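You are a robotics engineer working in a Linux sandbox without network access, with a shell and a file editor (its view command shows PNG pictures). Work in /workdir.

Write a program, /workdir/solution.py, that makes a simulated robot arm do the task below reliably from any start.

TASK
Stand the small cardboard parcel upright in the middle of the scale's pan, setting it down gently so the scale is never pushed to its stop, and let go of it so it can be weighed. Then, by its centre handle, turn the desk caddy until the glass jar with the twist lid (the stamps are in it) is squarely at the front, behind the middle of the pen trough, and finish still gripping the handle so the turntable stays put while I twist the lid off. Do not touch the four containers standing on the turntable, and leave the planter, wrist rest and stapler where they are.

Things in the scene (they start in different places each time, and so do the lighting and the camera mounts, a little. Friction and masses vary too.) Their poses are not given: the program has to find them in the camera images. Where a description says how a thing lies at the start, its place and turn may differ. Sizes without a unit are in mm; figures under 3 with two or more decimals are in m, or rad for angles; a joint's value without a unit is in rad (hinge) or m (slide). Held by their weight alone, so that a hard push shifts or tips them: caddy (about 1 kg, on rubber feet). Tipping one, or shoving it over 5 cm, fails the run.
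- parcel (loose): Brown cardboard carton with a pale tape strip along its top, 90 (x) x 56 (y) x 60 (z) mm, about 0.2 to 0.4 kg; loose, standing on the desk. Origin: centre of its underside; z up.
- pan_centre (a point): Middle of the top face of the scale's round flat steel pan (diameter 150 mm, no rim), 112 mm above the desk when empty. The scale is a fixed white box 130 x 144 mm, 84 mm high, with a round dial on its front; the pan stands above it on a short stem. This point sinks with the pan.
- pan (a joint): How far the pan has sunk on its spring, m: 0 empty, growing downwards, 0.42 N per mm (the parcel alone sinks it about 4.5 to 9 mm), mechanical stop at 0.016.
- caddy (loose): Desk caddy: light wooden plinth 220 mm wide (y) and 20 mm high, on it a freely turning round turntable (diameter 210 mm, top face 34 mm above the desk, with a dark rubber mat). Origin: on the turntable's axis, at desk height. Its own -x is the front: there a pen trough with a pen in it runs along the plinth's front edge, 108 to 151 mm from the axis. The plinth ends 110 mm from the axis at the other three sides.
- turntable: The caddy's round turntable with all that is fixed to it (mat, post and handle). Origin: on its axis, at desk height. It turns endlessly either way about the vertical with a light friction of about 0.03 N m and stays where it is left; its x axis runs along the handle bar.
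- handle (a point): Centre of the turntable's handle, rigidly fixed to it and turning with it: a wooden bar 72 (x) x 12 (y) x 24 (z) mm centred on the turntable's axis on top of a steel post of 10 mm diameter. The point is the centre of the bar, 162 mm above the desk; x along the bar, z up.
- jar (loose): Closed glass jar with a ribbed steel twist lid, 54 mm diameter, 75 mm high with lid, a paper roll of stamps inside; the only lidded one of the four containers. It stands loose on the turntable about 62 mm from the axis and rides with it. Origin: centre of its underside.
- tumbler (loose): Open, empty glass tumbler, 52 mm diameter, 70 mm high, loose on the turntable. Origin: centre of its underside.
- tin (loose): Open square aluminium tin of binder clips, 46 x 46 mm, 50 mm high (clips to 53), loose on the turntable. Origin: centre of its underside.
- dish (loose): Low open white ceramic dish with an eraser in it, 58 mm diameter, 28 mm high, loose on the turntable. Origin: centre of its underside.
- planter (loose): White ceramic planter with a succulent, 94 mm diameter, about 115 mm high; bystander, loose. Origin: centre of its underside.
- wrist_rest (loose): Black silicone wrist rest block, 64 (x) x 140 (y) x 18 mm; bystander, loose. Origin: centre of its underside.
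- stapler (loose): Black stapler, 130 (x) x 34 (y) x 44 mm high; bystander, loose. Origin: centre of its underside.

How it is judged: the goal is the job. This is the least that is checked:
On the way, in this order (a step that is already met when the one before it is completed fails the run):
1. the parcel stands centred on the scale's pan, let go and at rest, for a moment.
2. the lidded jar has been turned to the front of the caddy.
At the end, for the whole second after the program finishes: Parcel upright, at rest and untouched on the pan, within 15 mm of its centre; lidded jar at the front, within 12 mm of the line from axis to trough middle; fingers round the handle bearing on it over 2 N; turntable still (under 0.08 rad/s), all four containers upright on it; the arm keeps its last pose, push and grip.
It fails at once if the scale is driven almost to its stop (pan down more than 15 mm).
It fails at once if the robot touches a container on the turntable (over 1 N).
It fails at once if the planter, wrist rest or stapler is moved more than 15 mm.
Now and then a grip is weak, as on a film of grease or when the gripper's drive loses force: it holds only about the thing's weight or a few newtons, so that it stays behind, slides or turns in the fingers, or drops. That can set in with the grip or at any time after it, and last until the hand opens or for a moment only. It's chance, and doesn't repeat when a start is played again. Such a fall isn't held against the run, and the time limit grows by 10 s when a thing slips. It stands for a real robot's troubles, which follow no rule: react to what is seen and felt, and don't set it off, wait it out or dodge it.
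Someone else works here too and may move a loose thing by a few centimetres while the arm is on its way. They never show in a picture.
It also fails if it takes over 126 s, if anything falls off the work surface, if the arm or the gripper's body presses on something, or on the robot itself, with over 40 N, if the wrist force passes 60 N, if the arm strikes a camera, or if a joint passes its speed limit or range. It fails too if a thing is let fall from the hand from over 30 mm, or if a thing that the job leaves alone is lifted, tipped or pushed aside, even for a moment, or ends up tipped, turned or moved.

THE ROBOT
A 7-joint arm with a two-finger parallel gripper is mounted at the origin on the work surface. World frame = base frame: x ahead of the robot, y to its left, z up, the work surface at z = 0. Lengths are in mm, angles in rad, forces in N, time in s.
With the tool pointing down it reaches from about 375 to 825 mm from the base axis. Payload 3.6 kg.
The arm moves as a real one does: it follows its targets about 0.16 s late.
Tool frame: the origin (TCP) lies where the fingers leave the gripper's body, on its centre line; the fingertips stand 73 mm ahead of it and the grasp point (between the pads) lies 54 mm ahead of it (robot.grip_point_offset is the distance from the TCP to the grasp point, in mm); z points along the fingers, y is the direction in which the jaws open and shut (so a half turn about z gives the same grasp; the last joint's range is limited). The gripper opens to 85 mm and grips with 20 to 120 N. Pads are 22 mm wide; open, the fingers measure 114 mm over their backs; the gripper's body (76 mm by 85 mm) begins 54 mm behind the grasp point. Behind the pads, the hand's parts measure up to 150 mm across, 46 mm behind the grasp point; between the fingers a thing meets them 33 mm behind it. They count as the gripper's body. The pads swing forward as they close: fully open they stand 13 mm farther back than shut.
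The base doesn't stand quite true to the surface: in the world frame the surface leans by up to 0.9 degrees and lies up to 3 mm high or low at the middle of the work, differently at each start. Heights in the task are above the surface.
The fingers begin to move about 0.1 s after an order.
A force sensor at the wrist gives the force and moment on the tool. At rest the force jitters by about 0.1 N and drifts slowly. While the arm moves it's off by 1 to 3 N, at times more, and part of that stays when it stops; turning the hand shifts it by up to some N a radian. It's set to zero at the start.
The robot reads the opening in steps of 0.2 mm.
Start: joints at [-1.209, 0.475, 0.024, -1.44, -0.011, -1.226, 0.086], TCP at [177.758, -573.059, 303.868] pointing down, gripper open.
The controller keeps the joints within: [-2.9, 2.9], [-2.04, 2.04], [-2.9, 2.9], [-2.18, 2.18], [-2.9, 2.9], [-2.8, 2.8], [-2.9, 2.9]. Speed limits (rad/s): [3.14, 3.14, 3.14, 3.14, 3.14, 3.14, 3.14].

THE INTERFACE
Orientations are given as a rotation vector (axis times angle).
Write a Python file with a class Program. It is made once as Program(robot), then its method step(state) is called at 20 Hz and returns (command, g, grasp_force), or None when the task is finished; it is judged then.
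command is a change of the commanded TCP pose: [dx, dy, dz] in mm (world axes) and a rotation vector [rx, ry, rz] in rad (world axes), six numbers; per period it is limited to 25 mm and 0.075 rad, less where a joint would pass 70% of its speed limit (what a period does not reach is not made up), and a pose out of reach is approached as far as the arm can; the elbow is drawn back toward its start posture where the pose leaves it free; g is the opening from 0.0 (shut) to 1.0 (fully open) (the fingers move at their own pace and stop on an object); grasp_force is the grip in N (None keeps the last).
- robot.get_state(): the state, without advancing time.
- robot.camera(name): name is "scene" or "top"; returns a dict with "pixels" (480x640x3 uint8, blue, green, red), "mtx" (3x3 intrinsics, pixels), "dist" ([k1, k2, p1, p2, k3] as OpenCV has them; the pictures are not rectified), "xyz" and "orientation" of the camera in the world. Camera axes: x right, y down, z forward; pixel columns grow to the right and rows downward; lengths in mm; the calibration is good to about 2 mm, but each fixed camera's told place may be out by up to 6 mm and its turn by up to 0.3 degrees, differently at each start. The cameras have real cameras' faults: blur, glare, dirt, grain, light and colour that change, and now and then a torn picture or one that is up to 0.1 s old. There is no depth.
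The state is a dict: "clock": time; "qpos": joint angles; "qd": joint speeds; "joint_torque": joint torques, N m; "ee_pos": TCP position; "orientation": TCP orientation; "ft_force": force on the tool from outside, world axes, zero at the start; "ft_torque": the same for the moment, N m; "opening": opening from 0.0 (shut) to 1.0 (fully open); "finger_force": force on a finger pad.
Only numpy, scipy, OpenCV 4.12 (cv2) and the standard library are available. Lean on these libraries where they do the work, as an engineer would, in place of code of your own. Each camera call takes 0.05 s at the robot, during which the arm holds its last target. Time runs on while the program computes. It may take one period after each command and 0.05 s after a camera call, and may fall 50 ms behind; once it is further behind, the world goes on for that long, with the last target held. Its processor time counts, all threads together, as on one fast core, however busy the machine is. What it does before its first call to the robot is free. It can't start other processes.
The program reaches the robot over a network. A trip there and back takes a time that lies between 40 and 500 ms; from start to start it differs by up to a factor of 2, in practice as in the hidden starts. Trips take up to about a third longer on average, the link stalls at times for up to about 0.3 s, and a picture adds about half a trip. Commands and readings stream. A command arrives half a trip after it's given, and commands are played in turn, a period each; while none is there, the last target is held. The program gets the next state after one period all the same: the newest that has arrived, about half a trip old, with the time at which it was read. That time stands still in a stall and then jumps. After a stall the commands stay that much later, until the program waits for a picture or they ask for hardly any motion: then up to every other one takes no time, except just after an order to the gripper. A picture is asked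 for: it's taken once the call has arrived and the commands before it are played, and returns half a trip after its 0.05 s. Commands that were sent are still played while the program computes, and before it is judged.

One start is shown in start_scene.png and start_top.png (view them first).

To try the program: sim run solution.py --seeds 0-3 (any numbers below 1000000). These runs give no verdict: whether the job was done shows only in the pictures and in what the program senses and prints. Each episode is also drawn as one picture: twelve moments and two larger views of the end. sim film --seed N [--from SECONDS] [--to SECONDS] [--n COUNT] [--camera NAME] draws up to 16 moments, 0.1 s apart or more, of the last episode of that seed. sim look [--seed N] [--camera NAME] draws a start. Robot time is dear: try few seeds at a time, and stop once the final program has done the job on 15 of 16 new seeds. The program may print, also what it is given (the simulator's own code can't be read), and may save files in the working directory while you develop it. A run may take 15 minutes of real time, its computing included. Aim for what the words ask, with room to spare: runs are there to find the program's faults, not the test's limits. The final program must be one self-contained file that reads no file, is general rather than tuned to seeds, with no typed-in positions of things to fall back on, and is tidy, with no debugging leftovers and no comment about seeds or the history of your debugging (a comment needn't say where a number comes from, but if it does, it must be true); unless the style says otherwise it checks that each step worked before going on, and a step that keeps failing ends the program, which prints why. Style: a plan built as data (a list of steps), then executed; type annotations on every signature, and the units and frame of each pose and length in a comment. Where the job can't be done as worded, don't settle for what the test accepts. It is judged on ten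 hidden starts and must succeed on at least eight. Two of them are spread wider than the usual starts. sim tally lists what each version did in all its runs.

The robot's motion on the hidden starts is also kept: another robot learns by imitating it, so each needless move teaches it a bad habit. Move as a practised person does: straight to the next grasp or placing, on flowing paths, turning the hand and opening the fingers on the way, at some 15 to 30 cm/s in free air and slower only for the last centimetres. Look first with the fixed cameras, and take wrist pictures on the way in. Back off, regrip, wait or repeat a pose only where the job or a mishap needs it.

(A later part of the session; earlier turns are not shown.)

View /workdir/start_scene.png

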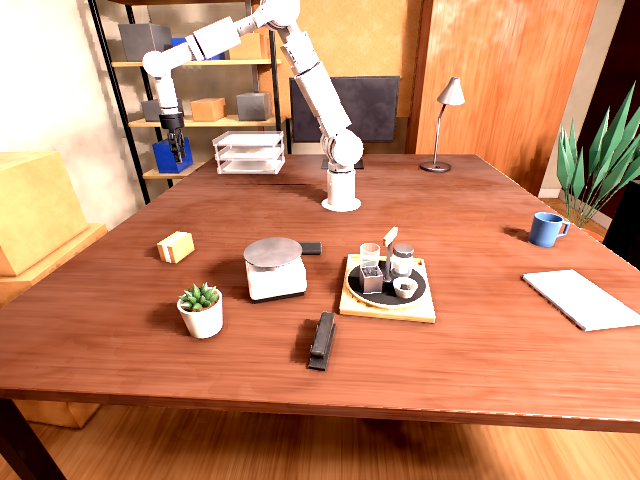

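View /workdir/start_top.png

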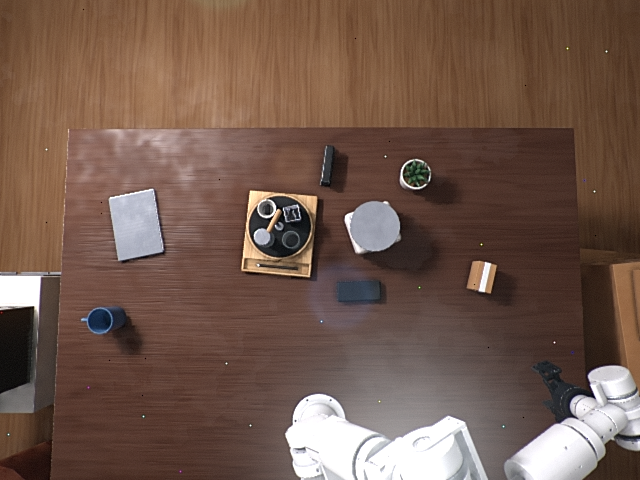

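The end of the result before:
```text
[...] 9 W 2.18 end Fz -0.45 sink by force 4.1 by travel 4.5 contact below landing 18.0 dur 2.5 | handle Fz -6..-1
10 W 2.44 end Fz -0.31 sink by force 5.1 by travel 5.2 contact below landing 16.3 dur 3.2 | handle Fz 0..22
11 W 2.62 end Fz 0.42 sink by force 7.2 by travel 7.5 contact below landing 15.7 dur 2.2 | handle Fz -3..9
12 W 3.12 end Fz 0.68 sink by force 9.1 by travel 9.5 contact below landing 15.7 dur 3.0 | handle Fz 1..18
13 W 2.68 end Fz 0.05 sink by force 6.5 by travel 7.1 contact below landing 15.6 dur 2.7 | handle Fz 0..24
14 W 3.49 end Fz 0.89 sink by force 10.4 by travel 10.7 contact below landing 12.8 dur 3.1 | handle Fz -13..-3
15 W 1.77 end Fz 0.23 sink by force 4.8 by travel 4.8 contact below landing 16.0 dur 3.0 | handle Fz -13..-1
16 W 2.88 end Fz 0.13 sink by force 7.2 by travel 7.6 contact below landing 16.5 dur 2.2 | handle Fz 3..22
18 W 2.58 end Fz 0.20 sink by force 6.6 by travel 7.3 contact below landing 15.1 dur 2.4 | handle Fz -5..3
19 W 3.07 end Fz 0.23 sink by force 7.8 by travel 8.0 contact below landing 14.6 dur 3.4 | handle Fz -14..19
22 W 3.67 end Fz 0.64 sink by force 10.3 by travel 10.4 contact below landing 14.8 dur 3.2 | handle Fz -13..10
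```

```bash
cd /workdir; python3 - <<'E'
import re
s=open('vis.py').read()+open('mot.py').read()
def rep(a,b):
    global s
    assert s.count(a)==1,a
    s=s.replace(a,b)
s=re.sub(r'\n *print\("DBG[^\n]*','',s)
rep("            self.current = step.name\n","")
s='''"""Stand the parcel on the scale, then turn the caddy until the lidded jar is at the front and hold it.

Edge models of the things are fitted to the pictures of both fixed cameras; the arm then works through
PLAN, a list of steps that each check their result and name their remedies.

Lengths are in mm, angles in rad, forces in N and times in s. The world frame is the robot's base frame.
"""
'''+s
rep('''        """Shut the fingers on the bar, which turns it exactly parallel to them."""
        yield from self.arm.close_on("handle", BAR_SIZE[1], HANDLE_GRIP)
        self.follow_hand()

    def follow_hand(self) -> None:
        """Turn the poses of bar and jar to agree with the hand that grips the bar."""
        bar = self.scene.pose("bar")
        self.scene.set_pose("bar", np.r_[bar[:2], half_turn_near(self.arm.target[3], bar[2])])
        self.carry_lid_along(bar)
''','''        """Shut the fingers on the bar, which turns it parallel to them, and lean on it so as not to lift it."""
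        arm, bar = self.arm, self.scene.pose("bar")
        yield from arm.close_on("handle", BAR_SIZE[1], HANDLE_GRIP)
        x, y, z, yaw = arm.target
        yield from arm.tick(np.array([x, y, min(z, arm.pose[2] - HANDLE_LEAN), yaw]))
        self.scene.set_pose("bar", np.r_[bar[:2], half_turn_near(yaw, bar[2])])
        self.carry_lid_along(bar)
''')
rep("HANDLE_OPENING = 45.0       # mm\n","HANDLE_OPENING = 45.0       # mm between the pads on the way down to the bar\nHANDLE_LEAN = 0.5           # mm that the hand is commanded below where it took hold of the bar\n")
rep('''        print("Done: the parcel is on the scale, the jar is at the front and the handle is held.")''','''        print(f"Done: {self.job.outcome()}.")''')
rep('''        require(not self.loosened(), self.loosened())
''','''        require(not self.loosened(), self.loosened())

    def outcome(self) -> str:
        jar = "seen" if self.jar_seen else "reckoned from the hand's yaw"
        return (f"parcel {self.parcel_offset():.1f} mm from the pan's centre, jar {self.jar_offset():.1f} mm "
                f"from the front ({jar}), handle held with {self.arm.squeeze:.0f} N")
''')
rep('''        if score < 0.85 or scene.support(top, "lid") < 0.8:
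''','''        self.jar_seen = score > 0.85 and scene.support(top, "lid") > 0.8
        if not self.jar_seen:
''')
rep("        self.doubts:","        self.jar_seen = False           # whether the whole lid showed after the turn\n        self.doubts:")
rep('''    def confirm_turn(self) -> None:
        astray = abs(self.turn_wanted()) * JAR_ORBIT
        require(astray < JAR_TOLERANCE, f"the jar is {astray:.0f} mm from the front")
''','''    def jar_offset(self) -> float:
        """The jar's distance (mm) from the caddy's front, along its orbit."""
        return abs(self.turn_wanted()) * JAR_ORBIT

    def confirm_turn(self) -> None:
        require(self.jar_offset() < JAR_TOLERANCE, f"the jar is {self.jar_offset():.0f} mm from the front")
''')
i=s.index("    def parcel_astray");j=s.index("    def let_go")
s=s[:i]+'''    def parcel_offset(self) -> float:
        """The parcel's level distance (mm) from the pan's centre."""
        return float(np.linalg.norm((self.scene.pose("parcel") - self.scene.pose("pan"))[:2]))

    def parcel_astray(self) -> bool:
        """Whether the parcel has yet to be put on the middle of the pan."""
        return self.scene.parcel_lift == 0 or self.parcel_offset() > PARCEL_TOLERANCE

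'''+s[j:]
open('solution.py','w').write(s)
E
cat -n solution.py | sed -n '1,60p;135,165p;225,420p'
```

```bash
cd /workdir; cat -n solution.py | sed -n '420,700p'
```

```bash
cd /workdir; cat -n solution.py | sed -n '700,1000p'; awk 'length>120{print FILENAME": "FNR": "length}' solution.py
```

```text
     1	"""Stand the parcel on the scale, then turn the caddy until the lidded jar is at the front and hold it.
     2	
     3	Edge models of the things are fitted to the pictures of both fixed cameras; the arm then works through
     4	PLAN, a list of steps that each check their result and name their remedies.
     5	
     6	Lengths are in mm, angles in rad, forces in N and times in s. The world frame is the robot's base frame.
     7	"""
     8	from __future__ import annotations
     9	
    10	from collections import Counter, deque
    11	from dataclasses import dataclass
    12	from typing import Any, Callable, Iterator, NamedTuple, Optional, Sequence
    13	
    14	import cv2
    15	import numpy as np
    16	from scipy.spatial.transform import Rotation
    17	
    18	cv2.setNumThreads(1)
    19	Array = np.ndarray
    20	UP = np.array([0.0, 0.0, 1.0])
    21	
    22	# ---- Sizes, mm. Heights are above the desk; the rest is in each thing's own frame. ----
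    23	PARCEL_SIZE = (90.0, 56.0, 60.0)
    24	TAPE_WIDTH = 20.0
    25	PAN_RADIUS, PAN_HEIGHT, LOADED_PAN_HEIGHT = 75.0, 112.0, 105.0
    26	PLINTH_BACK, PLINTH_FRONT, PLINTH_HALF_WIDTH, PLINTH_HEIGHT = 110.0, -151.0, 110.0, 20.0
    27	MAT_RADIUS, MAT_HEIGHT = 99.0, 34.0
    28	BAR_SIZE, BAR_HEIGHT = (72.0, 12.0, 24.0), 162.0
    29	LID_RADIUS, LID_HEIGHT, JAR_RADIUS, JAR_ORBIT = 25.0, 109.0, 27.0, 62.0
    30	FLANGE_RADIUS, FLANGE_HEIGHT = 82.5, 8.0        # foot of the robot, world frame
    31	COLUMN_RADIUS, COLUMN_HEIGHT = 57.0, 130.0      # column on that foot, world frame
    32	
    33	
    34	def wrap(angle: float, period: float = 2 * np.pi) -> float:
    35	    """The angle (rad) brought to within half a period of zero."""
    36	    return float((angle + period / 2) % period - period / 2)
    37	
    38	
    39	def heading(yaw: float) -> Array:
    40	    """Horizontal unit vector (x, y) at a yaw (rad)."""
    41	    return np.array([np.cos(yaw), np.sin(yaw)])
    42	
    43	
    44	def turns(yaw: float, span: float, pitch: float) -> Array:
    45	    """Yaws (rad) up to `span` degrees to either side of a yaw, `pitch` degrees apart."""
    46	    return yaw + np.radians(np.arange(-span, span + pitch / 2, pitch))
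    47	
    48	
    49	def unit(vectors: Array) -> Array:
    50	    """Rows scaled to length one; zero rows stay zero."""
    51	    return vectors / (np.linalg.norm(vectors, axis=-1, keepdims=True) + 1e-9)
    52	
    53	
    54	# ---- Edge models ----
    55	# An outline is an N x 5 x 3 array of short edge pieces in a thing's own frame. Each piece holds its
    56	# middle (mm), its span (mm), a direction towards its brighter side (zero if that is unknown) and
    57	# two normals which must both face a camera for the piece to show.
    58	MIDDLE, SPAN, BRIGHT, FACE_A, FACE_B = range(5)
    59	
    60	
   135	
   136	PARCEL_CORNERS = rectangle(-PARCEL_SIZE[0] / 2, PARCEL_SIZE[0] / 2, PARCEL_SIZE[1] / 2)
   137	TAPE = tape()
   138	PARCEL = np.concatenate([prism(PARCEL_CORNERS, 0.0, PARCEL_SIZE[2], 0, creases=True), TAPE])
   139	PARCEL_TOP = np.concatenate([face(PARCEL_CORNERS, PARCEL_SIZE[2], 1), TAPE[TAPE[:, SPAN, 2] == 0]])
   140	PAN = face(polygon(PAN_RADIUS, 40), PAN_HEIGHT, 0)
   141	MAT = face(polygon(MAT_RADIUS, 48), MAT_HEIGHT, -1)
   142	CADDY = np.concatenate([MAT, prism(rectangle(PLINTH_FRONT, PLINTH_BACK, PLINTH_HALF_WIDTH), 3.0, PLINTH_HEIGHT, 1)])
   143	BAR = bar()
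   144	LID = face(polygon(LID_RADIUS, 16), LID_HEIGHT, 1)
   145	JAR = jar()
   146	FOOT = robot_foot()
   147	
   148	
   149	# ---- Pictures ----
   150	class Edges(NamedTuple):
   151	    """What a picture shows at each piece of an outline."""
   152	    points: Array    # the piece's middle, world frame, mm
   153	    gain: Array      # px that it moves across its edge per mm along each world axis
   154	    offset: Array    # px from it to the edge found
   155	    clarity: Array   # 0 (no edge) to 1
   156	    rising: Array    # +1 if the picture gets brighter towards positive offsets, else -1
   157	
   158	
   159	class View:
   160	    """One picture, with its camera's pose (world frame, mm) corrected by `error`."""
   161	
   162	    def __init__(self, name: str, shot: dict[str, Any], error: Array) -> None:
   163	        self.name = name
   164	        self.image = cv2.GaussianBlur(shot["pixels"].astype(np.float32), (0, 0), 0.6)
   165	        self.mtx, self.dist = np.asarray(shot["mtx"], float), np.asarray(shot["dist"], float)
   225	
   226	
   227	def edge_field(plan: Array) -> Array:
   228	    """Four channels that hardly depend on the light: edge direction (doubled angle) and rising side."""
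   229	    plan = cv2.GaussianBlur(plan, (0, 0), 0.7)
   230	    dx, dy = cv2.Sobel(plan, -1, 0, 1), cv2.Sobel(plan, -1, 1, 0)
   231	    total = np.ones((1, 3), np.float32)
   232	    xx, yy, xy = (cv2.transform(a, total) for a in (dx * dx, dy * dy, dx * dy))
   233	    energy = xx + yy
   234	    level = energy + 0.6 * cv2.blur(energy, (11, 11)) + 2 * np.median(energy[::3, ::3]) + 400
   235	    root = np.sqrt(3 * level)
   236	    return cv2.merge([(xx - yy) / level, 2 * xy / level,
   237	                      cv2.transform(dx, total) / root, cv2.transform(dy, total) / root])
   238	
   239	
   240	@dataclass
   241	class Scores:
   242	    """How well a model matches on a grid of poses (world frame)."""
   243	    value: Array   # [yaw, x, y]
   244	    yaws: Array    # rad
   245	    places: Array  # [x, y, 2], mm
   246	
   247	    def distance(self, point: Array) -> Array:
   248	        """Distance (mm) of each grid place from a world point (x, y)."""
   249	        return np.linalg.norm(self.places - point[:2], axis=2)
   250	
   251	    def best(self, allowed: Array | bool = True) -> tuple[Array, float]:
   252	        """The best allowed pose (x, y in mm, yaw in rad) and its score."""
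   253	        value = np.where(allowed, self.value, -np.inf)
   254	        k, i, j = np.unravel_index(np.argmax(value), value.shape)
   255	        return np.r_[self.places[i, j], self.yaws[k]], float(value[k, i, j])
   256	
   257	
   258	# ---- What is known about the desk ----
   259	# Slots of the estimate. Poses are (x, y, yaw) in mm and rad, world frame; the bar shares the caddy's
   260	# place. A camera's error is a shift (mm) and a rotation vector (rad). The desk is its height (mm) at
   261	# DESK_MIDDLE and its slopes along x and y.
   262	SLOTS = {"top": slice(0, 7), "scene": slice(7, 14), "desk": slice(14, 17)}
   263	POSES = {"pan": [17, 18, 19], "caddy": [20, 21, 22], "bar": [20, 21, 23], "parcel": [24, 25, 26],
   264	         "lid": [27, 28, 29]}
   265	OUTLINES = {"foot": FOOT, "pan": PAN, "caddy": CADDY, "bar": BAR, "parcel": PARCEL, "lid": LID}
   266	SETUP_SPREAD = np.array(2 * [3.0, 3.0, 3.0, 0.0025, 0.0025, 0.0025, 0.4] + [1.8, 0.007, 0.007])
   267	EDGE_SPREAD = 0.8                       # px
   268	DESK_MIDDLE = np.array([600.0, 0.0])    # world x, y in mm: middle of the arm's working range
   269	DESK_REACH = np.array([340.0, 680.0])   # mm to either side of that in which things are sought
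   270	
   271	
   272	class Scene:
   273	    """Poses of the things, the desk's plane and the cameras' errors, fitted to edges in the pictures."""
   274	
   275	    def __init__(self) -> None:
   276	        self.estimate = np.zeros(30)
   277	        self.parcel_lift = 0.0  # mm of the parcel's underside above the desk
   278	
   279	    def view(self, name: str, shot: dict[str, Any]) -> View:
   280	        return View(name, shot, self.estimate[SLOTS[name]])
   281	
   282	    def pose(self, thing: str) -> Array:
   283	        """A thing's x, y (mm) and yaw (rad), world frame."""
   284	        return self.estimate[POSES[thing]]
   285	
   286	    def set_pose(self, thing: str, pose: Array) -> None:
   287	        self.estimate[POSES[thing]] = pose
   288	
   289	    def point(self, place: Array, height: float) -> Array:
   290	        """World point (mm) that lies `height` mm above the desk, square to it, over place (x, y)."""
   291	        level, *slope = self.estimate[SLOTS["desk"]]
   292	        return np.r_[place[:2] - height * np.array(slope), level + (place[:2] - DESK_MIDDLE) @ slope + height]
   293	
   294	    def placed(self, outline: Array, pose: Array, lift: float = 0.0) -> Array:
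   295	        """An outline in the world frame, for a thing standing at a pose, `lift` mm above the desk."""
   296	        _, slope_x, slope_y = self.estimate[SLOTS["desk"]]
   297	        axes = cv2.Rodrigues(np.array([slope_y, -slope_x, 0.0]))[0] @ cv2.Rodrigues(UP * pose[2])[0]
   298	        outline = (outline.reshape(-1, 3) @ axes.T).reshape(outline.shape)
   299	        outline[:, MIDDLE] += self.point(pose, lift)
   300	        return outline
   301	
   302	    def outline(self, thing: str) -> Array:
   303	        """A thing's outline in the world frame."""
   304	        if thing == "foot":
   305	            return FOOT
   306	        return self.placed(OUTLINES[thing], self.pose(thing), self.parcel_lift if thing == "parcel" else 0.0)
   307	
   308	    def search(self, views: Sequence[View], outline: Array, centre: Array, reach: Array | float,
   309	               yaws: Array, cell: float, lift: float = 0.0) -> Scores:
   310	        """Match an outline at every place within `reach` mm of `centre` (world x, y) and every yaw."""
   311	        steps = np.ceil(np.broadcast_to(reach, 2) / cell).astype(int)
   312	        origin = self.point(centre, outline[:, MIDDLE, 2].max() + lift)
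   313	        value = np.zeros((len(yaws), *(2 * steps + 1)), np.float32)
   314	        for view in views:
   315	            shapes = []
   316	            for yaw in yaws:
   317	                pieces = view.showing(self.placed(outline, np.r_[centre[:2], yaw], lift))
   318	                ends = pieces[:, None, MIDDLE] + np.array([[-0.5], [0.5]]) * pieces[:, None, SPAN]
   319	                sight = np.concatenate([ends, ends[:, :1] + pieces[:, None, BRIGHT]], 1) - view.place
   320	                shapes.append((sight * (origin[2] - view.place[2]) / sight[..., 2:] + view.place - origin)[..., :2] / cell)
   321	            half = np.ceil(np.abs(np.concatenate(shapes)).max((0, 1))).astype(int) + 1
   322	            fields = edge_field(view.plan(origin - np.r_[(steps + half) * cell, 0], 2 * (steps + half) + 1, cell))
   323	            for k, shape in enumerate(shapes):
   324	                span = shape[:, 1] - shape[:, 0]
   325	                length = np.linalg.norm(span, axis=1)
   326	                nx, ny = unit(span[:, ::-1] * [1, -1]).T
   327	                side = np.sign(np.round(nx * (shape[:, 2, 0] - shape[:, 0, 0]) + ny * (shape[:, 2, 1] - shape[:, 0, 1]), 6))
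   328	                wanted = np.c_[nx * nx - ny * ny, 2 * nx * ny, side * nx, side * ny]
   329	                wanted *= (length / (1 + np.abs(side)) / length.sum() / 3)[:, None]
   330	                template = np.zeros((*(2 * half + 1), 4), np.float32)
   331	                for share in (1 / 6, 1 / 2, 5 / 6):
   332	                    np.add.at(template, tuple(np.round(shape[:, 0] + share * span + half).astype(int).T), wanted)
   333	                value[k] += cv2.matchTemplate(fields, template, cv2.TM_CCORR) / len(views)
   334	        offsets = np.stack(np.meshgrid(*(np.arange(-n, n + 1) * cell for n in steps), indexing="ij"), -1)
   335	        return Scores(value, np.asarray(yaws), centre[:2] + offsets)
   336	
   337	    def fit(self, views: Sequence[View], things: Sequence[str], reaches: Sequence[float],
   338	            calibrate: bool = False) -> None:
   339	        """Pull the things' outlines onto the edges, one robust Gauss-Newton round per reach (px).
   340	
   341	        With `calibrate` the cameras' errors and the desk's plane are fitted as well.
   342	        """
   343	        setup = len(SETUP_SPREAD)
   344	        stiffness = np.full(len(self.estimate), 1e-2)
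   345	        stiffness[[slots[2] for slots in POSES.values()]] = 50.0
   346	        stiffness[:setup] = SETUP_SPREAD ** -2.0 if calibrate else 1e15
   347	        for reach in reaches:
   348	            rows, offsets, weights = [], [], []
   349	            for thing in things:
   350	                outline = self.outline(thing)
   351	                for view in views:
   352	                    points, gain, offset, clarity, rising = view.edges(outline, reach)
   353	                    row = np.zeros((len(points), len(self.estimate)))
   354	                    row[:, SLOTS[view.name]] = -np.c_[gain, np.cross(points - view.place, gain), rising]
   355	                    if thing != "foot":
   356	                        arm = points[:, :2] - self.pose(thing)[:2]
   357	                        row[:, POSES[thing]] = np.c_[gain[:, :2], arm[:, 0] * gain[:, 1] - arm[:, 1] * gain[:, 0]]
   358	                        row[:, SLOTS["desk"]] = np.c_[gain[:, 2], gain[:, 2:] * (points[:, :2] - DESK_MIDDLE)
   359	                                                      - gain[:, :2] * points[:, 2:]]
   360	                    rows.append(row)
   361	                    offsets.append(offset + rising * view.error[6])
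   362	                    weights.append(clarity / EDGE_SPREAD ** 2)
   363	            row, offset, weight = np.concatenate(rows), np.concatenate(offsets), np.concatenate(weights)
   364	            pull = np.zeros(len(self.estimate))
   365	            if calibrate:
   366	                pull[:setup] = -stiffness[:setup] * self.estimate[:setup]
   367	            change = np.zeros(len(self.estimate))
   368	            for tolerance in np.geomspace(reach / 2, 0.6, 5):
   369	                trust = weight / (1 + ((offset - row @ change) / tolerance) ** 2)
   370	                change = np.linalg.solve(row.T * trust @ row + np.diag(stiffness), row.T * trust @ offset + pull)
   371	            self.estimate += change
   372	
   373	    def support(self, view: View, thing: str) -> float:
   374	        """Share (0 to 1) of a thing's outline that lies on a clear edge."""
   375	        edges = view.edges(self.outline(thing), 2.5)
   376	        return float(np.mean(edges.clarity * (np.abs(edges.offset) < 1.0)))
   377	
   378	    def find_caddy(self, views: Sequence[View]) -> float:
   379	        """Seek the round mat all over the desk, then the plinth's turn about it."""
   380	        mat, _ = self.search(views, MAT, DESK_MIDDLE, DESK_REACH, np.zeros(1), 4.0).best()
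   381	        pose, score = self.search(views, CADDY, mat, 8.0, np.radians(np.arange(-180, 180, 5)), 4.0).best()
   382	        self.set_pose("caddy", pose)
   383	        return score
   384	
   385	    def find_pan(self, views: Sequence[View]) -> float:
   386	        scores = self.search(views, PAN, DESK_MIDDLE, DESK_REACH, np.zeros(1), 4.0)
   387	        pose, score = scores.best(scores.distance(self.pose("caddy")) > PLINTH_HALF_WIDTH + 50)
   388	        self.set_pose("pan", pose)
   389	        return score
   390	
   391	    def find_bar(self, views: Sequence[View]) -> float:
   392	        axis = self.pose("caddy")
   393	        pose, score = self.search(views, BAR, axis, 2.0, np.radians(np.arange(0, 180, 4)), 2.0).best()
   394	        self.set_pose("bar", np.r_[axis[:2], pose[2]])
   395	        return score
   396	
   397	    def find_lid(self, top: View, near: Optional[Array] = None) -> tuple[Array, float, float]:
   398	        """Seek a disc at the lid's height that is bright right through, if told only near a place (x, y).
   399	
   400	        Returns its pose, its score and its lead over the best other place.
   401	        """
   402	        axis, reach, cell = self.pose("caddy"), 110.0, 2.0
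   403	        scores = self.search([top], JAR, axis, reach, np.zeros(1), cell)
   404	        radius = scores.distance(axis)
   405	        grey = top.plan(self.point(axis, LID_HEIGHT) - [reach, reach, 0.0], np.array(radius.shape), cell).mean(2)
   406	        solid = cv2.erode(cv2.GaussianBlur(grey, (0, 0), 1.5), cv2.getStructuringElement(cv2.MORPH_ELLIPSE, (17, 17)))
   407	        dark, light = np.percentile(grey[radius < 90], [15, 97])
   408	        scores.value += 0.6 * (solid - dark) / (light - dark + 1.0)
   409	        allowed = np.abs(radius - JAR_ORBIT) < 14
   410	        if near is not None:
   411	            allowed &= scores.distance(near) < 40
   412	        pose, score = scores.best(allowed)
   413	        return pose, score, score - scores.best(allowed & (scores.distance(pose) > 45))[1]
   414	
   415	    def find_parcel_on_desk(self, views: Sequence[View]) -> tuple[Array, float]:
   416	        """Seek the parcel's top all over the desk, then match the whole box at the likeliest places."""
   417	        scores = self.search(views, PARCEL_TOP, DESK_MIDDLE, DESK_REACH, np.radians(np.arange(0, 180, 15)), 5.0)
   418	        free = scores.distance(self.pose("caddy")) > PLINTH_HALF_WIDTH + 25
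   419	        free &= scores.distance(self.pose("pan")) > PAN_RADIUS + 10
   420	        matches = []
```

```text
   420	        matches = []
   421	        for _ in range(3):
   422	            pose, coarse = scores.best(free)
   423	            free &= scores.distance(pose) > 50
   424	            pose, fine = self.search(views, PARCEL, pose, 9.0, turns(pose[2], 15, 5), 3.0).best()
   425	            matches.append((pose, (coarse + fine) / 2))
   426	        return max(matches, key=lambda match: match[1])
   427	
   428	    def find_parcel_on_pan(self, views: Sequence[View], yaws: Array) -> tuple[Array, float]:
   429	        """Seek the parcel standing anywhere on the pan at one of the yaws (rad)."""
   430	        return self.search(views, PARCEL, self.pose("pan"), PAN_RADIUS, yaws, 3.0, LOADED_PAN_HEIGHT).best()
   431	
   432	
   433	# ---- The arm ----
   434	PERIOD = 0.05                           # s between commands
   435	START_TCP = (177.758, -573.059, 303.868)  # mm, world frame: the robot's target before any command
   436	FULL_OPENING = 85.0                     # mm between the pads
   437	FREE_SPEED, TURN_SPEED = 200.0, 0.9     # mean mm/s and rad/s of a move in free air
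   438	NEAR_SPEED = 100.0                      # mean mm/s over the last centimetres
   439	PARCEL_GRIP, HANDLE_GRIP = 30.0, 20.0   # N
   440	WRIST_LIMIT = 2.8                       # rad that the last joint is asked to turn to either side
   441	
   442	Command = tuple[Array, float, float]    # pose change (mm, rad; world axes), opening (0 to 1), grip (N)
   443	Motion = Iterator[Command]
   444	
   445	
   446	class Mishap(Exception):
   447	    """A step did not work; the message says why."""
   448	
   449	
   450	@dataclass(frozen=True)
   451	class Leg:
   452	    """One stretch of a path."""
   453	    goal: Array                         # hand pose: grasp point x, y, z (mm) and yaw (rad), world frame
   454	    speed: float = FREE_SPEED           # mean, mm/s
   455	    overlap: float = 0.0                # s by which it starts before the leg ahead of it ends
   456	    opening: Optional[float] = None     # mm that the fingers go to from half way on
   457	
   458	
   459	class Arm:
   460	    """Streams commands to a hand that points straight down, and keeps the latest readings.
   461	
   462	    A hand pose is the grasp point's x, y, z (mm) and the yaw (rad) of the tool's x axis, world frame.
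   463	    """
   464	
   465	    def __init__(self, state: dict[str, Any], grasp_offset: float) -> None:
   466	        self.state = state
   467	        self.grasp_offset = grasp_offset    # mm from the TCP down to the grasp point
   468	        self.opening = FULL_OPENING         # mm, as commanded
   469	        self.grip = PARCEL_GRIP             # N, as commanded
   470	        self.target = np.zeros(4)           # hand pose, as commanded
   471	        self.target = np.r_[START_TCP - grasp_offset * UP, self.pose[3]]
   472	        self.fz: deque[float] = deque(maxlen=12)  # latest upward forces on the hand, N
   473	
   474	    @property
   475	    def pose(self) -> Array:
   476	        """The measured hand pose, its yaw on the same lap as the commanded one."""
   477	        axes = Rotation.from_rotvec(self.state["orientation"]).as_matrix()
   478	        yaw = self.target[3] + wrap(np.arctan2(axes[1, 0], axes[0, 0]) - self.target[3])
   479	        return np.r_[self.state["ee_pos"] + self.grasp_offset * axes[:, 2], yaw]
   480	
   481	    @property
   482	    def gap(self) -> float:
   483	        """Measured distance between the pads, mm."""
   484	        return self.state["opening"] * FULL_OPENING
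   485	
   486	    @property
   487	    def squeeze(self) -> float:
   488	        """Measured force on a pad, N."""
   489	        return self.state["finger_force"]
   490	
   491	    def lift_force(self, samples: int) -> float:
   492	        """Upward force on the hand (N): the median of the latest samples."""
   493	        return float(np.median(list(self.fz)[-samples:]))
   494	
   495	    def wrist_angle(self, place: Array, yaw: float) -> float:
   496	        """About where the last joint (rad) would stand with the hand over a place (x, y) at a yaw."""
   497	        here = self.pose
   498	        swing = np.arctan2(place[1], place[0]) - np.arctan2(here[1], here[0])
   499	        return float(self.state["qpos"][6] + swing - (yaw - here[3]))
   500	
   501	    def tick(self, target: Optional[Array] = None) -> Motion:
   502	        """Command a hand pose, or the last one again, for one period."""
   503	        target = self.target if target is None else target
   504	        dx, dy, dz, turn = target - self.target
   505	        self.target = target
   506	        yield np.array([dx, dy, dz, 0.0, 0.0, turn]), self.opening / FULL_OPENING, self.grip
   507	        self.fz.append(self.state["ft_force"][2])
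   508	
   509	    def until(self, done: Callable[[], bool], patience: float) -> Motion:
   510	        """Hold the pose until a condition is met or `patience` seconds have passed."""
   511	        for _ in range(round(patience / PERIOD)):
   512	            yield from self.tick()
   513	            if done():
   514	                return
   515	
   516	    def settle(self) -> Motion:
   517	        """Let the arm catch up. What it has not reached by then it never will, so go on from where it is."""
   518	        def arrived() -> bool:
   519	            return bool((np.abs(self.pose - self.target) < [5.0, 5.0, 5.0, 0.025]).all())
   520	
   521	        yield from self.until(arrived, 2.0)
   522	        if not arrived():
   523	            self.target = self.pose
   524	
   525	    def glide(self, legs: Sequence[Leg], trouble: Callable[[], str] = str) -> Motion:
   526	        """Run through the legs, blended into one curve; brake and fail if `trouble` names any."""
   527	        start = self.target
   528	        changes = np.diff([start] + [leg.goal for leg in legs], axis=0)
   529	        begins, lengths, end = [], [], 0.0  # s
   530	        for leg, change in zip(legs, changes):
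   531	            distance = float(np.linalg.norm(change[:3]))
   532	            lengths.append(max(distance / leg.speed, abs(change[3]) / TURN_SPEED,
   533	                               np.sqrt(distance / 200.0), np.sqrt(abs(change[3])), 2 * PERIOD))
   534	            begins.append(max(end - leg.overlap, end - lengths[-1], 0.0))
   535	            end = begins[-1] + lengths[-1]
   536	        for time in np.arange(PERIOD, end + PERIOD, PERIOD):
   537	            shares = np.clip((time - np.array(begins)) / lengths, 0, 1)
   538	            for leg, share in zip(legs, shares):
   539	                if share > 0.5 and leg.opening is not None:
   540	                    self.opening = leg.opening
   541	            before = self.target
   542	            yield from self.tick(start + (0.5 - 0.5 * np.cos(np.pi * shares)) @ changes)
   543	            if reason := trouble():
   544	                stride = self.target - before
   545	                for share in (0.75, 0.5, 0.25):
   546	                    yield from self.tick(self.target + share * stride)
   547	                raise Mishap(reason)
   548	
   549	    def close_on(self, thing: str, width: float, grip: float) -> Motion:
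   550	        """Shut the fingers with `grip` N and check that they bear on something `width` mm thick."""
   551	        for _ in range(3):  # the arm lags its commands more than the fingers do
   552	            yield from self.tick()
   553	        self.opening, self.grip = 0.0, grip
   554	        yield from self.until(lambda: self.gap < width + 2.5 and self.squeeze > self.grip / 2, 1.6)
   555	        if not self.holds(width):
   556	            raise Mishap(f"no firm grip on the {thing}: gap {self.gap:.1f} mm, {self.squeeze:.0f} N")
   557	
   558	    def holds(self, width: float) -> bool:
   559	        """Whether the pads bear squarely and firmly on something `width` mm thick."""
   560	        return abs(self.gap - width) < 2.5 and self.squeeze > self.grip / 3
   561	
   562	    def open_to(self, opening: float, clear: float) -> Motion:
   563	        """Open the fingers to `opening` mm and check that they have passed `clear` mm."""
   564	        self.opening = opening
   565	        yield from self.until(lambda: self.gap > clear, 2.0)
   566	        if self.gap <= clear:
   567	            raise Mishap("the fingers do not open")
   568	
   569	
   570	# ---- The job ----
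   571	# Heights of the grasp point, mm.
   572	TRAVEL_HEIGHT = 215.0       # above the desk: the fingertips pass over everything on it
   573	HANDLE_HOVER = 208.0        # above the desk: the fingertips are just above the bar
   574	PARCEL_HOVER = 95.0         # above the parcel's underside: the open fingers are just above its top
   575	PARCEL_GRASP = 35.0         # above the parcel's underside
   576	CARRY_CLEARANCE, LANDING_CLEARANCE = 34.0, 15.0  # mm between parcel and pan: on the way, and before feeling for it
   577	PAN_STIFFNESS = 0.42        # N/mm
   578	SAFE_LEAD = 10.5            # mm that the commands may be below the measured height while feeling for the pan
   579	DEEPEST_SINK = 12.0         # mm below the empty pan that the parcel is ever commanded to
   580	PARCEL_WEIGHTS = (1.9, 4.0)  # N, least and most
   581	HAND_HALF_SIZES = np.array([[38.0, 43.0], [22.0, 75.0]])  # mm along tool x and y: the body, the open knuckles
   582	HANDLE_OPENING = 45.0       # mm between the pads on the way down to the bar
   583	HANDLE_LEAN = 0.5           # mm that the hand is commanded below where it took hold of the bar
   584	PARCEL_TOLERANCE = 9.0      # mm from the pan's centre
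   585	JAR_TOLERANCE = 5.0         # mm along the jar's orbit from the front
   586	FAINT_MATCH, GOOD_MATCH, CLEAR_MATCH = 0.22, 0.31, 0.40  # least scores of an outline
   587	
   588	
   589	def require(condition: bool, reason: str) -> None:
   590	    if not condition:
   591	        raise Mishap(reason)
   592	
   593	
   594	class Job:
   595	    """The actions of the plan. Each one yields commands and raises Mishap if it has not worked."""
   596	
   597	    def __init__(self, robot: Any, state: dict[str, Any]) -> None:
   598	        self.robot = robot
   599	        self.arm = Arm(state, robot.grip_point_offset)
   600	        self.scene = Scene()
   601	        self.empty_force = 0.0          # upward force on the empty hand, N
   602	        self.hold = np.zeros(2)         # grasp point from the parcel's origin: along it and above it, mm
   603	        self.parcel_in_view = True      # whether the scene camera alone can follow it
   604	        self.jar_seen = False           # whether the whole lid showed after the turn
   605	        self.doubts: set[str] = set()
   606	        self.glance: Optional[View] = None  # scene picture taken above the handle
   607	
   608	    def look(self, *names: str) -> list[View]:
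   609	        return [self.scene.view(name, self.robot.camera(name)) for name in names]
   610	
   611	    def hand_pose(self, place: Array, height: float, yaw: float) -> Array:
   612	        """Hand pose (world frame) `height` mm above the desk at a place (x, y)."""
   613	        return np.r_[self.scene.point(place, height), yaw]
   614	
   615	    def risen(self, height: float) -> Array:
   616	        """The commanded hand pose, raised to at least `height` mm above the desk."""
   617	        x, y, z, yaw = self.arm.target
   618	        return np.array([x, y, max(z, self.scene.point(self.arm.target, height)[2]), yaw])
   619	
   620	    def hand_yaw(self, place: Array, yaw: float, near: float, turn: float = 0.0) -> float:
   621	        """Of the half turns of a yaw, the one closest to `near` from which the wrist can go on by `turn` (rad)."""
   622	        def cost(option: float) -> tuple[float, float, float]:
   623	            at_start, at_end = (abs(self.arm.wrist_angle(place, option + t)) for t in (0.0, turn))
   624	            return max(at_start, WRIST_LIMIT), max(at_end, WRIST_LIMIT), abs(option - near)
   625	
   626	        return min(half_turn_near(yaw, near) + np.pi * np.arange(-2, 3), key=cost)
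   627	
   628	    def survey(self) -> None:
   629	        """Find everything with both cameras, calibrating them on the robot's foot and on each other."""
   630	        scene = self.scene = Scene()
   631	        views = self.look("top", "scene")
   632	        scene.fit(views, ["foot"], [4, 3], calibrate=True)
   633	        require(scene.find_caddy(views) > GOOD_MATCH, "the caddy is not in sight")
   634	        require(scene.find_pan(views) > GOOD_MATCH, "the scale's pan is not in sight")
   635	        scene.fit(views, ["foot", "caddy", "pan"], [4, 3, 2], calibrate=True)
   636	        require(scene.find_bar(views) > GOOD_MATCH, "the handle is not in sight")
   637	        lid, _, lead = scene.find_lid(views[0])
   638	        require(lead > 0.2, "the jar cannot be told from the other containers")
   639	        parcel, score = scene.find_parcel_on_desk(views)
   640	        require(score > GOOD_MATCH, "the parcel is not in sight")
   641	        scene.set_pose("lid", lid)
   642	        scene.set_pose("parcel", parcel)
   643	        scene.fit(views, ["foot", "caddy", "pan", "bar", "parcel"], [2.5, 2, 2], calibrate=True)
   644	        scene.fit(views[:1], ["lid"], [2, 2])
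   645	        parcel = scene.pose("parcel")
   646	        self.parcel_in_view = scene.search(views[1:], PARCEL, parcel, 3.0, parcel[2:], 3.0).best()[1] > CLEAR_MATCH + 0.07
   647	        if min(scene.support(view, thing) for view in views for thing in ("foot", "caddy", "pan", "parcel")) < 0.33:
   648	            self.doubt("the pictures do not agree throughout; one may be torn")
   649	
   650	    def doubt(self, reason: str) -> None:
   651	        """Fail the first time for this reason; if it comes up again, it lies in the view, not in the scene."""
   652	        if reason not in self.doubts:
   653	            self.doubts.add(reason)
   654	            raise Mishap(reason)
   655	
   656	    # -- The parcel --
   657	    def parcel_pose(self, height: float, near: float) -> Array:
   658	        """Hand pose `height` mm above the parcel's underside, at the grasping yaw closest to `near` (rad).
   659	
   660	        It is shifted as far as the open fingers allow if the hand would brush the pan.
   661	        """
   662	        parcel = self.scene.pose("parcel")
   663	        yaw = half_turn_near(parcel[2], near)
   664	        place = parcel[:2]
   665	        if self.scene.parcel_lift == 0:
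   666	            axes = np.array([heading(yaw), heading(yaw + np.pi / 2)])
   667	            pan = axes @ (self.scene.pose("pan")[:2] - place)
   668	            apart = min(pan - np.clip(pan, -HAND_HALF_SIZES, HAND_HALF_SIZES), key=np.linalg.norm)
   669	            lacking = max(PAN_RADIUS + 6 - np.linalg.norm(apart), 0.0)
   670	            shift = np.clip(lacking * unit(apart), [-15, -10], [15, 10])
   671	            require(lacking - shift @ unit(apart) < 9, "there is no room for the hand between parcel and scale")
   672	            place = place - shift @ axes
   673	        return self.hand_pose(place, self.scene.parcel_lift + height, yaw)
   674	
   675	    def reach_parcel(self) -> Motion:
   676	        """Swing to just above the parcel and look again, for it may have been moved meanwhile.
   677	
   678	        If the scene camera sees it badly, stop short of it, where the top camera still sees past the hand.
   679	        """
   680	        arm, scene, known = self.arm, self.scene, self.scene.pose("parcel")
   681	        half_way = (arm.target[3] + self.handle_yaw()) / 2
   682	        hover = self.parcel_pose(PARCEL_HOVER, self.hand_yaw(known, known[2], half_way))
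   683	        if self.parcel_in_view:
   684	            over = np.r_[hover[:2], np.clip(arm.target[2], hover[2], hover[2] + 55), hover[3]]
   685	            yield from arm.glide([Leg(over, opening=FULL_OPENING), Leg(hover, NEAR_SPEED, overlap=0.45)])
   686	            views, least_score = self.look("scene"), CLEAR_MATCH
   687	        else:
   688	            short = np.r_[115 * unit(START_TCP[:2] - known[:2]), 45.0, 0.0]
   689	            yield from arm.glide([Leg(hover + short, opening=FULL_OPENING)])
   690	            views, least_score = self.look("scene", "top"), GOOD_MATCH
   691	        seen, score = scene.search(views, PARCEL, known, 66.0, turns(known[2], 36, 6), 3.0, scene.parcel_lift).best()
   692	        if not same_pose(seen, known, 5.0, 0.15):
   693	            if score > least_score:
   694	                self.place_parcel(views, seen, scene.parcel_lift)
   695	            else:
   696	                self.parcel_in_view = False
   697	                self.doubt("the parcel is not seen where it was")
   698	        yield from arm.settle()
   699	
   700	    def place_parcel(self, views: Sequence[View], pose: Array, lift: float) -> None:
```

```text
   700	    def place_parcel(self, views: Sequence[View], pose: Array, lift: float) -> None:
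   701	        """Note the parcel at a rough pose (x, y, yaw), `lift` mm above the desk, and refine that."""
   702	        self.scene.parcel_lift = lift
   703	        self.scene.set_pose("parcel", pose)
   704	        self.scene.fit(views, ["parcel"], [2.5, 2])
   705	
   706	    def grip_parcel(self) -> Motion:
   707	        arm, scene = self.arm, self.scene
   708	        grasp = self.parcel_pose(PARCEL_GRASP, arm.target[3])
   709	        yield from self.come_down(grasp)
   710	        yield from arm.close_on("parcel", PARCEL_SIZE[1], PARCEL_GRIP)
   711	        offset = arm.pose[:3] - scene.point(scene.pose("parcel"), scene.parcel_lift)
   712	        self.hold = np.array([offset[:2] @ heading(grasp[3]), offset[2]])
   713	
   714	    def come_down(self, grasp: Array) -> Motion:
   715	        """Line the open hand up over a hand pose and lower it there, feeling for anything in the way."""
   716	        over = np.r_[grasp[:2], self.arm.target[2], grasp[3]]
   717	        overlap = 0.15 if over[2] - grasp[2] < 80 else 0.35
   718	        yield from self.arm.glide([Leg(over), Leg(grasp, NEAR_SPEED, overlap)], self.blocked)
   719	        self.empty_force = self.arm.lift_force(12)
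   720	
   721	    def blocked(self) -> str:
   722	        return "the fingers have come down on something" if self.arm.lift_force(2) > self.empty_force + 12 else ""
   723	
   724	    def dropped(self) -> str:
   725	        return "the parcel has slipped out of the hand" if self.arm.gap < PARCEL_SIZE[1] - 10 else ""
   726	
   727	    def pan_pose(self, clearance: float) -> Array:
   728	        """Hand pose that holds the parcel's underside `clearance` mm above the empty pan's centre."""
   729	        yaw = self.arm.target[3]
   730	        place = self.scene.pose("pan")[:2] + self.hold[0] * heading(yaw)
   731	        return self.hand_pose(place, PAN_HEIGHT + clearance + self.hold[1], yaw)
   732	
   733	    def carry_parcel(self) -> Motion:
   734	        """Lift the parcel and swing it over the pan, high enough by the time it gets to the rim."""
   735	        landing = self.pan_pose(LANDING_CLEARANCE)
   736	        if self.scene.parcel_lift > 0:
   737	            legs = [Leg(np.r_[self.arm.target[:2], landing[2:]], NEAR_SPEED), Leg(landing, NEAR_SPEED, overlap=0.1)]
   738	        else:
   739	            over = self.pan_pose(CARRY_CLEARANCE)
   740	            room = np.linalg.norm(over[:2] - self.arm.target[:2]) - PAN_RADIUS - np.hypot(*PARCEL_SIZE[:2]) / 2
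   741	            legs = [Leg(np.r_[self.arm.target[:2], over[2:]]),
   742	                    Leg(over, overlap=float(np.interp(room, [10, 150], [0.3, 0.65]))),
   743	                    Leg(landing, NEAR_SPEED, overlap=0.35)]
   744	        yield from self.arm.glide(legs, self.dropped)
   745	
   746	    def set_parcel_down(self) -> Motion:
   747	        """Lower the parcel until the pan's spring bears its weight, then let go.
   748	
   749	        The commands never lead the measured height by more than the pan may still sink, so it stays
   750	        off its stop however late the readings are, even if the parcel has slid down in the fingers.
   751	        """
   752	        arm = self.arm
   753	        landing, touch = arm.target, self.pan_pose(0.0)[2]
   754	        yield from arm.until(lambda: bool(self.dropped()) or (np.linalg.norm((arm.pose - landing)[:2]) < 30
   755	                                                              and arm.pose[2] > landing[2] - 3), 3.0)
   756	        hanging = [arm.lift_force(8)]
   757	        for _ in range(round(8.0 / PERIOD)):
   758	            require(not self.dropped(), self.dropped())
   759	            height = arm.pose[2]
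   760	            if height > landing[2] - 2:
   761	                hanging.append(arm.lift_force(1))
   762	            weight = float(np.clip(self.empty_force - np.median(hanging), *PARCEL_WEIGHTS))
   763	            load = arm.lift_force(3) - np.median(hanging)
   764	            goal = height - (weight - load) / PAN_STIFFNESS
   765	            if load < 0.45 * weight or height > touch + CARRY_CLEARANCE - 6:
   766	                require(height > touch - DEEPEST_SINK + 1, "the pan is not felt under the parcel")
   767	                ahead = max(height - SAFE_LEAD + max(load, 0.0) / PAN_STIFFNESS, touch - weight / PAN_STIFFNESS)
   768	                goal = min(goal, ahead, arm.target[2])
   769	            elif abs(max(goal, touch - DEEPEST_SINK) - arm.target[2]) < 1.5:
   770	                break
   771	            rise = np.clip(max(goal, touch - DEEPEST_SINK) - arm.target[2], -0.85, 0.85)
   772	            yield from arm.tick(arm.target + [0.0, 0.0, rise, 0.0])
   773	        else:
   774	            raise Mishap("the parcel does not come to rest on the pan")
   775	        yield from arm.open_to(FULL_OPENING, PARCEL_SIZE[1] + 6)
   776	        self.scene.parcel_lift = LOADED_PAN_HEIGHT
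   777	        self.scene.set_pose("parcel", np.r_[self.scene.pose("pan")[:2], arm.target[3]])
   778	
   779	    def confirm_parcel(self) -> None:
   780	        """Check, in the picture taken above the handle, that the parcel stands centred on the pan."""
   781	        scene, views = self.scene, [self.glance]
   782	        pose, score = scene.find_parcel_on_pan(views, turns(scene.pose("parcel")[2], 18, 6))
   783	        self.place_parcel(views, pose, LOADED_PAN_HEIGHT)
   784	        require(score > FAINT_MATCH and not self.parcel_astray(), "it is not seen on the middle of the pan")
   785	
   786	    def parcel_offset(self) -> float:
   787	        """The parcel's level distance (mm) from the pan's centre."""
   788	        return float(np.linalg.norm((self.scene.pose("parcel") - self.scene.pose("pan"))[:2]))
   789	
   790	    def parcel_astray(self) -> bool:
   791	        """Whether the parcel has yet to be put on the middle of the pan."""
   792	        return self.scene.parcel_lift == 0 or self.parcel_offset() > PARCEL_TOLERANCE
   793	
   794	    def let_go(self) -> Motion:
   795	        """Open the hand and lift it clear."""
   796	        yield from self.arm.open_to(FULL_OPENING, FULL_OPENING - 10)
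   797	        yield from self.arm.glide([Leg(self.risen(TRAVEL_HEIGHT))])
   798	
   799	    def step_aside(self) -> Motion:
   800	        """Swing the hand back to where it started, out of the cameras' way."""
   801	        x, y, z, yaw = self.risen(TRAVEL_HEIGHT)
   802	        swing = np.arctan2(START_TCP[1], START_TCP[0]) - np.arctan2(y, x)
   803	        yield from self.arm.glide([Leg(np.array([*START_TCP[:2], z, yaw + swing]))])
   804	
   805	    def seek_parcel(self, cameras: Sequence[str], least_score: float) -> None:
   806	        """Seek the parcel on the desk and on the pan; on the middle of the pan a faint match will do."""
   807	        scene, views = self.scene, self.look(*cameras)
   808	        found = [(*scene.find_parcel_on_desk(views), 0.0),
   809	                 (*scene.find_parcel_on_pan(views, turns(0.0, 90, 7.5)), LOADED_PAN_HEIGHT)]
   810	        pose, score, lift = max(found, key=lambda match: match[1])
   811	        self.place_parcel(views, pose, lift)
   812	        require(score > (least_score if self.parcel_astray() else FAINT_MATCH),
   813	                "it is not seen standing upright on the desk or on the pan")
   814	
   815	    # -- The caddy --
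   816	    def turn_wanted(self) -> float:
   817	        """The shortest turn (rad, about world z) that brings the jar to the caddy's front."""
   818	        caddy = self.scene.pose("caddy")
   819	        x, y = (self.scene.pose("lid") - caddy)[:2]
   820	        return wrap(caddy[2] + np.pi - np.arctan2(y, x))
   821	
   822	    def handle_yaw(self) -> float:
   823	        """The hand yaw (rad) to take the bar with, so that the whole turn lies within the wrist's range."""
   824	        bar = self.scene.pose("bar")
   825	        return self.hand_yaw(bar, bar[2], self.arm.target[3], self.turn_wanted())
   826	
   827	    def carry_lid_along(self, bar_before: Array) -> None:
   828	        """Move the jar's pose as the bar has moved since it was at `bar_before` (x, y, yaw)."""
   829	        scene, bar = self.scene, self.scene.pose("bar")
   830	        x, y = (scene.pose("lid") - bar_before)[:2]
   831	        bearing = np.arctan2(y, x) + bar[2] - bar_before[2]
   832	        scene.set_pose("lid", np.r_[bar[:2] + np.hypot(x, y) * heading(bearing), 0.0])
   833	
   834	    def reach_handle(self) -> Motion:
   835	        """Lift away, swing to just above the handle and take a picture there."""
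   836	        hover = self.hand_pose(self.scene.pose("bar"), HANDLE_HOVER, self.handle_yaw())
   837	        up = self.risen(TRAVEL_HEIGHT + 10)
   838	        yield from self.arm.glide([Leg(up), Leg(np.r_[hover[:2], up[2], hover[3]], overlap=0.33, opening=HANDLE_OPENING),
   839	                                   Leg(hover, NEAR_SPEED, overlap=0.4)])
   840	        self.glance, = self.look("scene")
   841	
   842	    def confirm_caddy(self) -> Motion:
   843	        """Follow the caddy if the picture taken above the handle shows that it has been moved."""
   844	        scene, views = self.scene, [self.glance]
   845	        known, bar = scene.pose("caddy"), scene.pose("bar")
   846	        seen, score = scene.search(views, CADDY, known, 66.0, turns(known[2], 24, 4), 3.0).best()
   847	        if not same_pose(seen, known, 5.0, 0.08):
   848	            require(score > GOOD_MATCH, "the caddy is not seen where it was")
   849	            scene.set_pose("caddy", seen)
   850	            scene.fit(views, ["caddy"], [2.5, 2])
   851	            scene.set_pose("bar", bar + scene.pose("caddy") - known)
   852	            self.carry_lid_along(bar)
   853	        yield from self.arm.settle()
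   854	
   855	    def lower_to_handle(self) -> Motion:
   856	        bar = self.scene.pose("bar")
   857	        yield from self.come_down(self.hand_pose(bar, BAR_HEIGHT, half_turn_near(bar[2], self.arm.target[3])))
   858	
   859	    def grip_handle(self) -> Motion:
   860	        """Shut the fingers on the bar, which turns it parallel to them, and lean on it so as not to lift it."""
   861	        arm, bar = self.arm, self.scene.pose("bar")
   862	        yield from arm.close_on("handle", BAR_SIZE[1], HANDLE_GRIP)
   863	        x, y, z, yaw = arm.target
   864	        yield from arm.tick(np.array([x, y, min(z, arm.pose[2] - HANDLE_LEAN), yaw]))
   865	        self.scene.set_pose("bar", np.r_[bar[:2], half_turn_near(yaw, bar[2])])
   866	        self.carry_lid_along(bar)
   867	
   868	    def loosened(self) -> str:
   869	        return "" if self.arm.holds(BAR_SIZE[1]) else "the grip on the handle has gone weak"
   870	
   871	    def turn_caddy(self) -> Motion:
   872	        """Turn the hand about the turntable's axis until the jar is at the front, or the wrist's range ends."""
   873	        arm, start, bar = self.arm, self.arm.target, self.scene.pose("bar")
   874	        wrist = arm.wrist_angle(start, start[3])
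   875	        turn = float(np.clip(self.turn_wanted(), wrist - WRIST_LIMIT - 0.08, wrist + WRIST_LIMIT + 0.08))
   876	        try:
   877	            yield from arm.glide([Leg(start + [0.0, 0.0, 0.0, turn])], self.loosened)
   878	            yield from arm.settle()
   879	        finally:
   880	            self.scene.set_pose("bar", bar + [0.0, 0.0, arm.target[3] - start[3]])
   881	            self.carry_lid_along(bar)
   882	
   883	    def ease_grip(self) -> Motion:
   884	        """Open the fingers a little, to take hold of the bar afresh."""
   885	        opening = min(self.arm.gap + 28, FULL_OPENING)
   886	        yield from self.arm.open_to(opening, opening - 8)
   887	
   888	    def jar_offset(self) -> float:
   889	        """The jar's distance (mm) from the caddy's front, along its orbit."""
   890	        return abs(self.turn_wanted()) * JAR_ORBIT
   891	
   892	    def confirm_turn(self) -> None:
   893	        require(self.jar_offset() < JAR_TOLERANCE, f"the jar is {self.jar_offset():.0f} mm from the front")
   894	
   895	    def confirm_jar(self) -> None:
   896	        """Check from above that the jar is at the front; unless the whole lid shows, trust the hand's yaw."""
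   897	        scene, (top,) = self.scene, self.look("top")
   898	        bar = scene.pose("bar")
   899	        scene.fit([top], ["caddy"], [2.5, 2])
   900	        self.carry_lid_along(bar)
   901	        expected = scene.pose("lid")
   902	        lid, score, _ = scene.find_lid(top, expected)
   903	        scene.set_pose("lid", lid)
   904	        scene.fit([top], ["lid"], [2, 2])
   905	        self.jar_seen = score > 0.85 and scene.support(top, "lid") > 0.8
   906	        if not self.jar_seen:
   907	            scene.set_pose("lid", expected)
   908	        self.confirm_turn()
   909	
   910	    def confirm_grip(self) -> Motion:
   911	        yield from self.arm.tick()
   912	        require(not self.loosened(), self.loosened())
   913	
   914	    def outcome(self) -> str:
   915	        jar = "seen" if self.jar_seen else "reckoned from the hand's yaw"
   916	        return (f"parcel {self.parcel_offset():.1f} mm from the pan's centre, jar {self.jar_offset():.1f} mm "
   917	                f"from the front ({jar}), handle held with {self.arm.squeeze:.0f} N")
   918	
   919	
   920	def half_turn_near(yaw: float, near: float) -> float:
   921	    """The yaw (rad), give or take half turns, that is closest to `near`."""
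   922	    return near + wrap(yaw - near, np.pi)
   923	
   924	
   925	def same_pose(a: Array, b: Array, distance: float, angle: float) -> bool:
   926	    """Whether two poses (x, y, yaw) agree to within `distance` mm and `angle` rad."""
   927	    return bool(np.linalg.norm(a[:2] - b[:2]) < distance and abs(wrap(a[2] - b[2])) < angle)
   928	
   929	
   930	# ---- The plan ----
   931	@dataclass(frozen=True)
   932	class Step:
   933	    """An action, and what to do if it fails: the remedies, then this step again or the plan from `resume` on."""
   934	    name: str
   935	    action: Callable[[Job], Optional[Motion]]
   936	    remedies: tuple[Step, ...] = ()
   937	    resume: Optional[str] = None
   938	    needed: Optional[Callable[[Job], bool]] = None  # the step is skipped where this says no
   939	    tries: int = 4
   940	
   941	
   942	FROM_PARCEL, FROM_HANDLE, FROM_GRIP = "reach for the parcel", "reach for the handle", "grip the handle"
   943	
   944	LET_GO = Step("let go and lift clear", Job.let_go)
   945	EASE_GRIP = Step("ease the grip", Job.ease_grip)
   946	STEP_ASIDE = Step("clear the cameras' view", Job.step_aside)
   947	FIND_PARCEL = Step("find the parcel", lambda job: job.seek_parcel(("top", "scene"), GOOD_MATCH + 0.04), (STEP_ASIDE,))
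   948	SPOT_PARCEL = Step("spot the parcel past the arm", lambda job: job.seek_parcel(("scene",), CLEAR_MATCH),
   949	                   (STEP_ASIDE, FIND_PARCEL), FROM_PARCEL)
   950	
   951	PLAN = [
   952	    Step("find everything", Job.survey, tries=8),
   953	    Step(FROM_PARCEL, Job.reach_parcel, (LET_GO, STEP_ASIDE, FIND_PARCEL), needed=Job.parcel_astray),
   954	    Step("grip the parcel", Job.grip_parcel, (LET_GO, SPOT_PARCEL), FROM_PARCEL, Job.parcel_astray),
   955	    Step("carry the parcel", Job.carry_parcel, (LET_GO, SPOT_PARCEL), FROM_PARCEL, Job.parcel_astray),
   956	    Step("set the parcel down", Job.set_parcel_down, (LET_GO, SPOT_PARCEL), FROM_PARCEL, Job.parcel_astray),
   957	    Step(FROM_HANDLE, Job.reach_handle),
   958	    Step("confirm the parcel", Job.confirm_parcel, (FIND_PARCEL,), FROM_PARCEL),
   959	    Step("confirm the caddy", Job.confirm_caddy, (), FROM_HANDLE),
   960	    Step("lower to the handle", Job.lower_to_handle, (LET_GO,), FROM_HANDLE),
   961	    Step(FROM_GRIP, Job.grip_handle, (EASE_GRIP,)),
   962	    Step("turn the caddy", Job.turn_caddy, (EASE_GRIP,), FROM_GRIP),
   963	    Step("finish the turn within the wrist's range", Job.confirm_turn, (LET_GO,), FROM_HANDLE),
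   964	    Step("confirm the jar", Job.confirm_jar, (), "turn the caddy"),
   965	    Step("confirm the grip", Job.confirm_grip, (EASE_GRIP,), FROM_GRIP),
   966	]
   967	
   968	
   969	class Program:
   970	    """Executes the plan, one command per call."""
   971	
   972	    def __init__(self, robot: Any) -> None:
   973	        self.robot = robot
   974	        self.job: Optional[Job] = None
   975	        self.commands = self.execute()
   976	
   977	    def step(self, state: dict[str, Any]) -> Optional[Command]:
   978	        if self.job is None:
   979	            self.job = Job(self.robot, state)
   980	        self.job.arm.state = state
   981	        return next(self.commands, None)
   982	
   983	    def execute(self) -> Motion:
   984	        pending, failures = list(PLAN), Counter()
   985	        while pending:
   986	            step = pending.pop(0)
   987	            if step.needed and not step.needed(self.job):
   988	                continue
   989	            try:
   990	                yield from step.action(self.job) or ()
   991	            except Mishap as mishap:
   992	                failures[step.name] += 1
   993	                print(f"{self.job.arm.state['clock']:.1f} s, could not {step.name}: {mishap}")
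   994	                if failures[step.name] >= step.tries:
   995	                    print(f"Stopped: '{step.name}' failed {step.tries} times.")
   996	                    return
   997	                if step.resume is None:
   998	                    pending = [*step.remedies, step, *pending]
   999	                else:
  1000	                    pending = [*step.remedies, *PLAN[[s.name for s in PLAN].index(step.resume):]]
solution.py: 320: 123
solution.py: 327: 124
solution.py: 646: 122
solution.py: 838: 121
```

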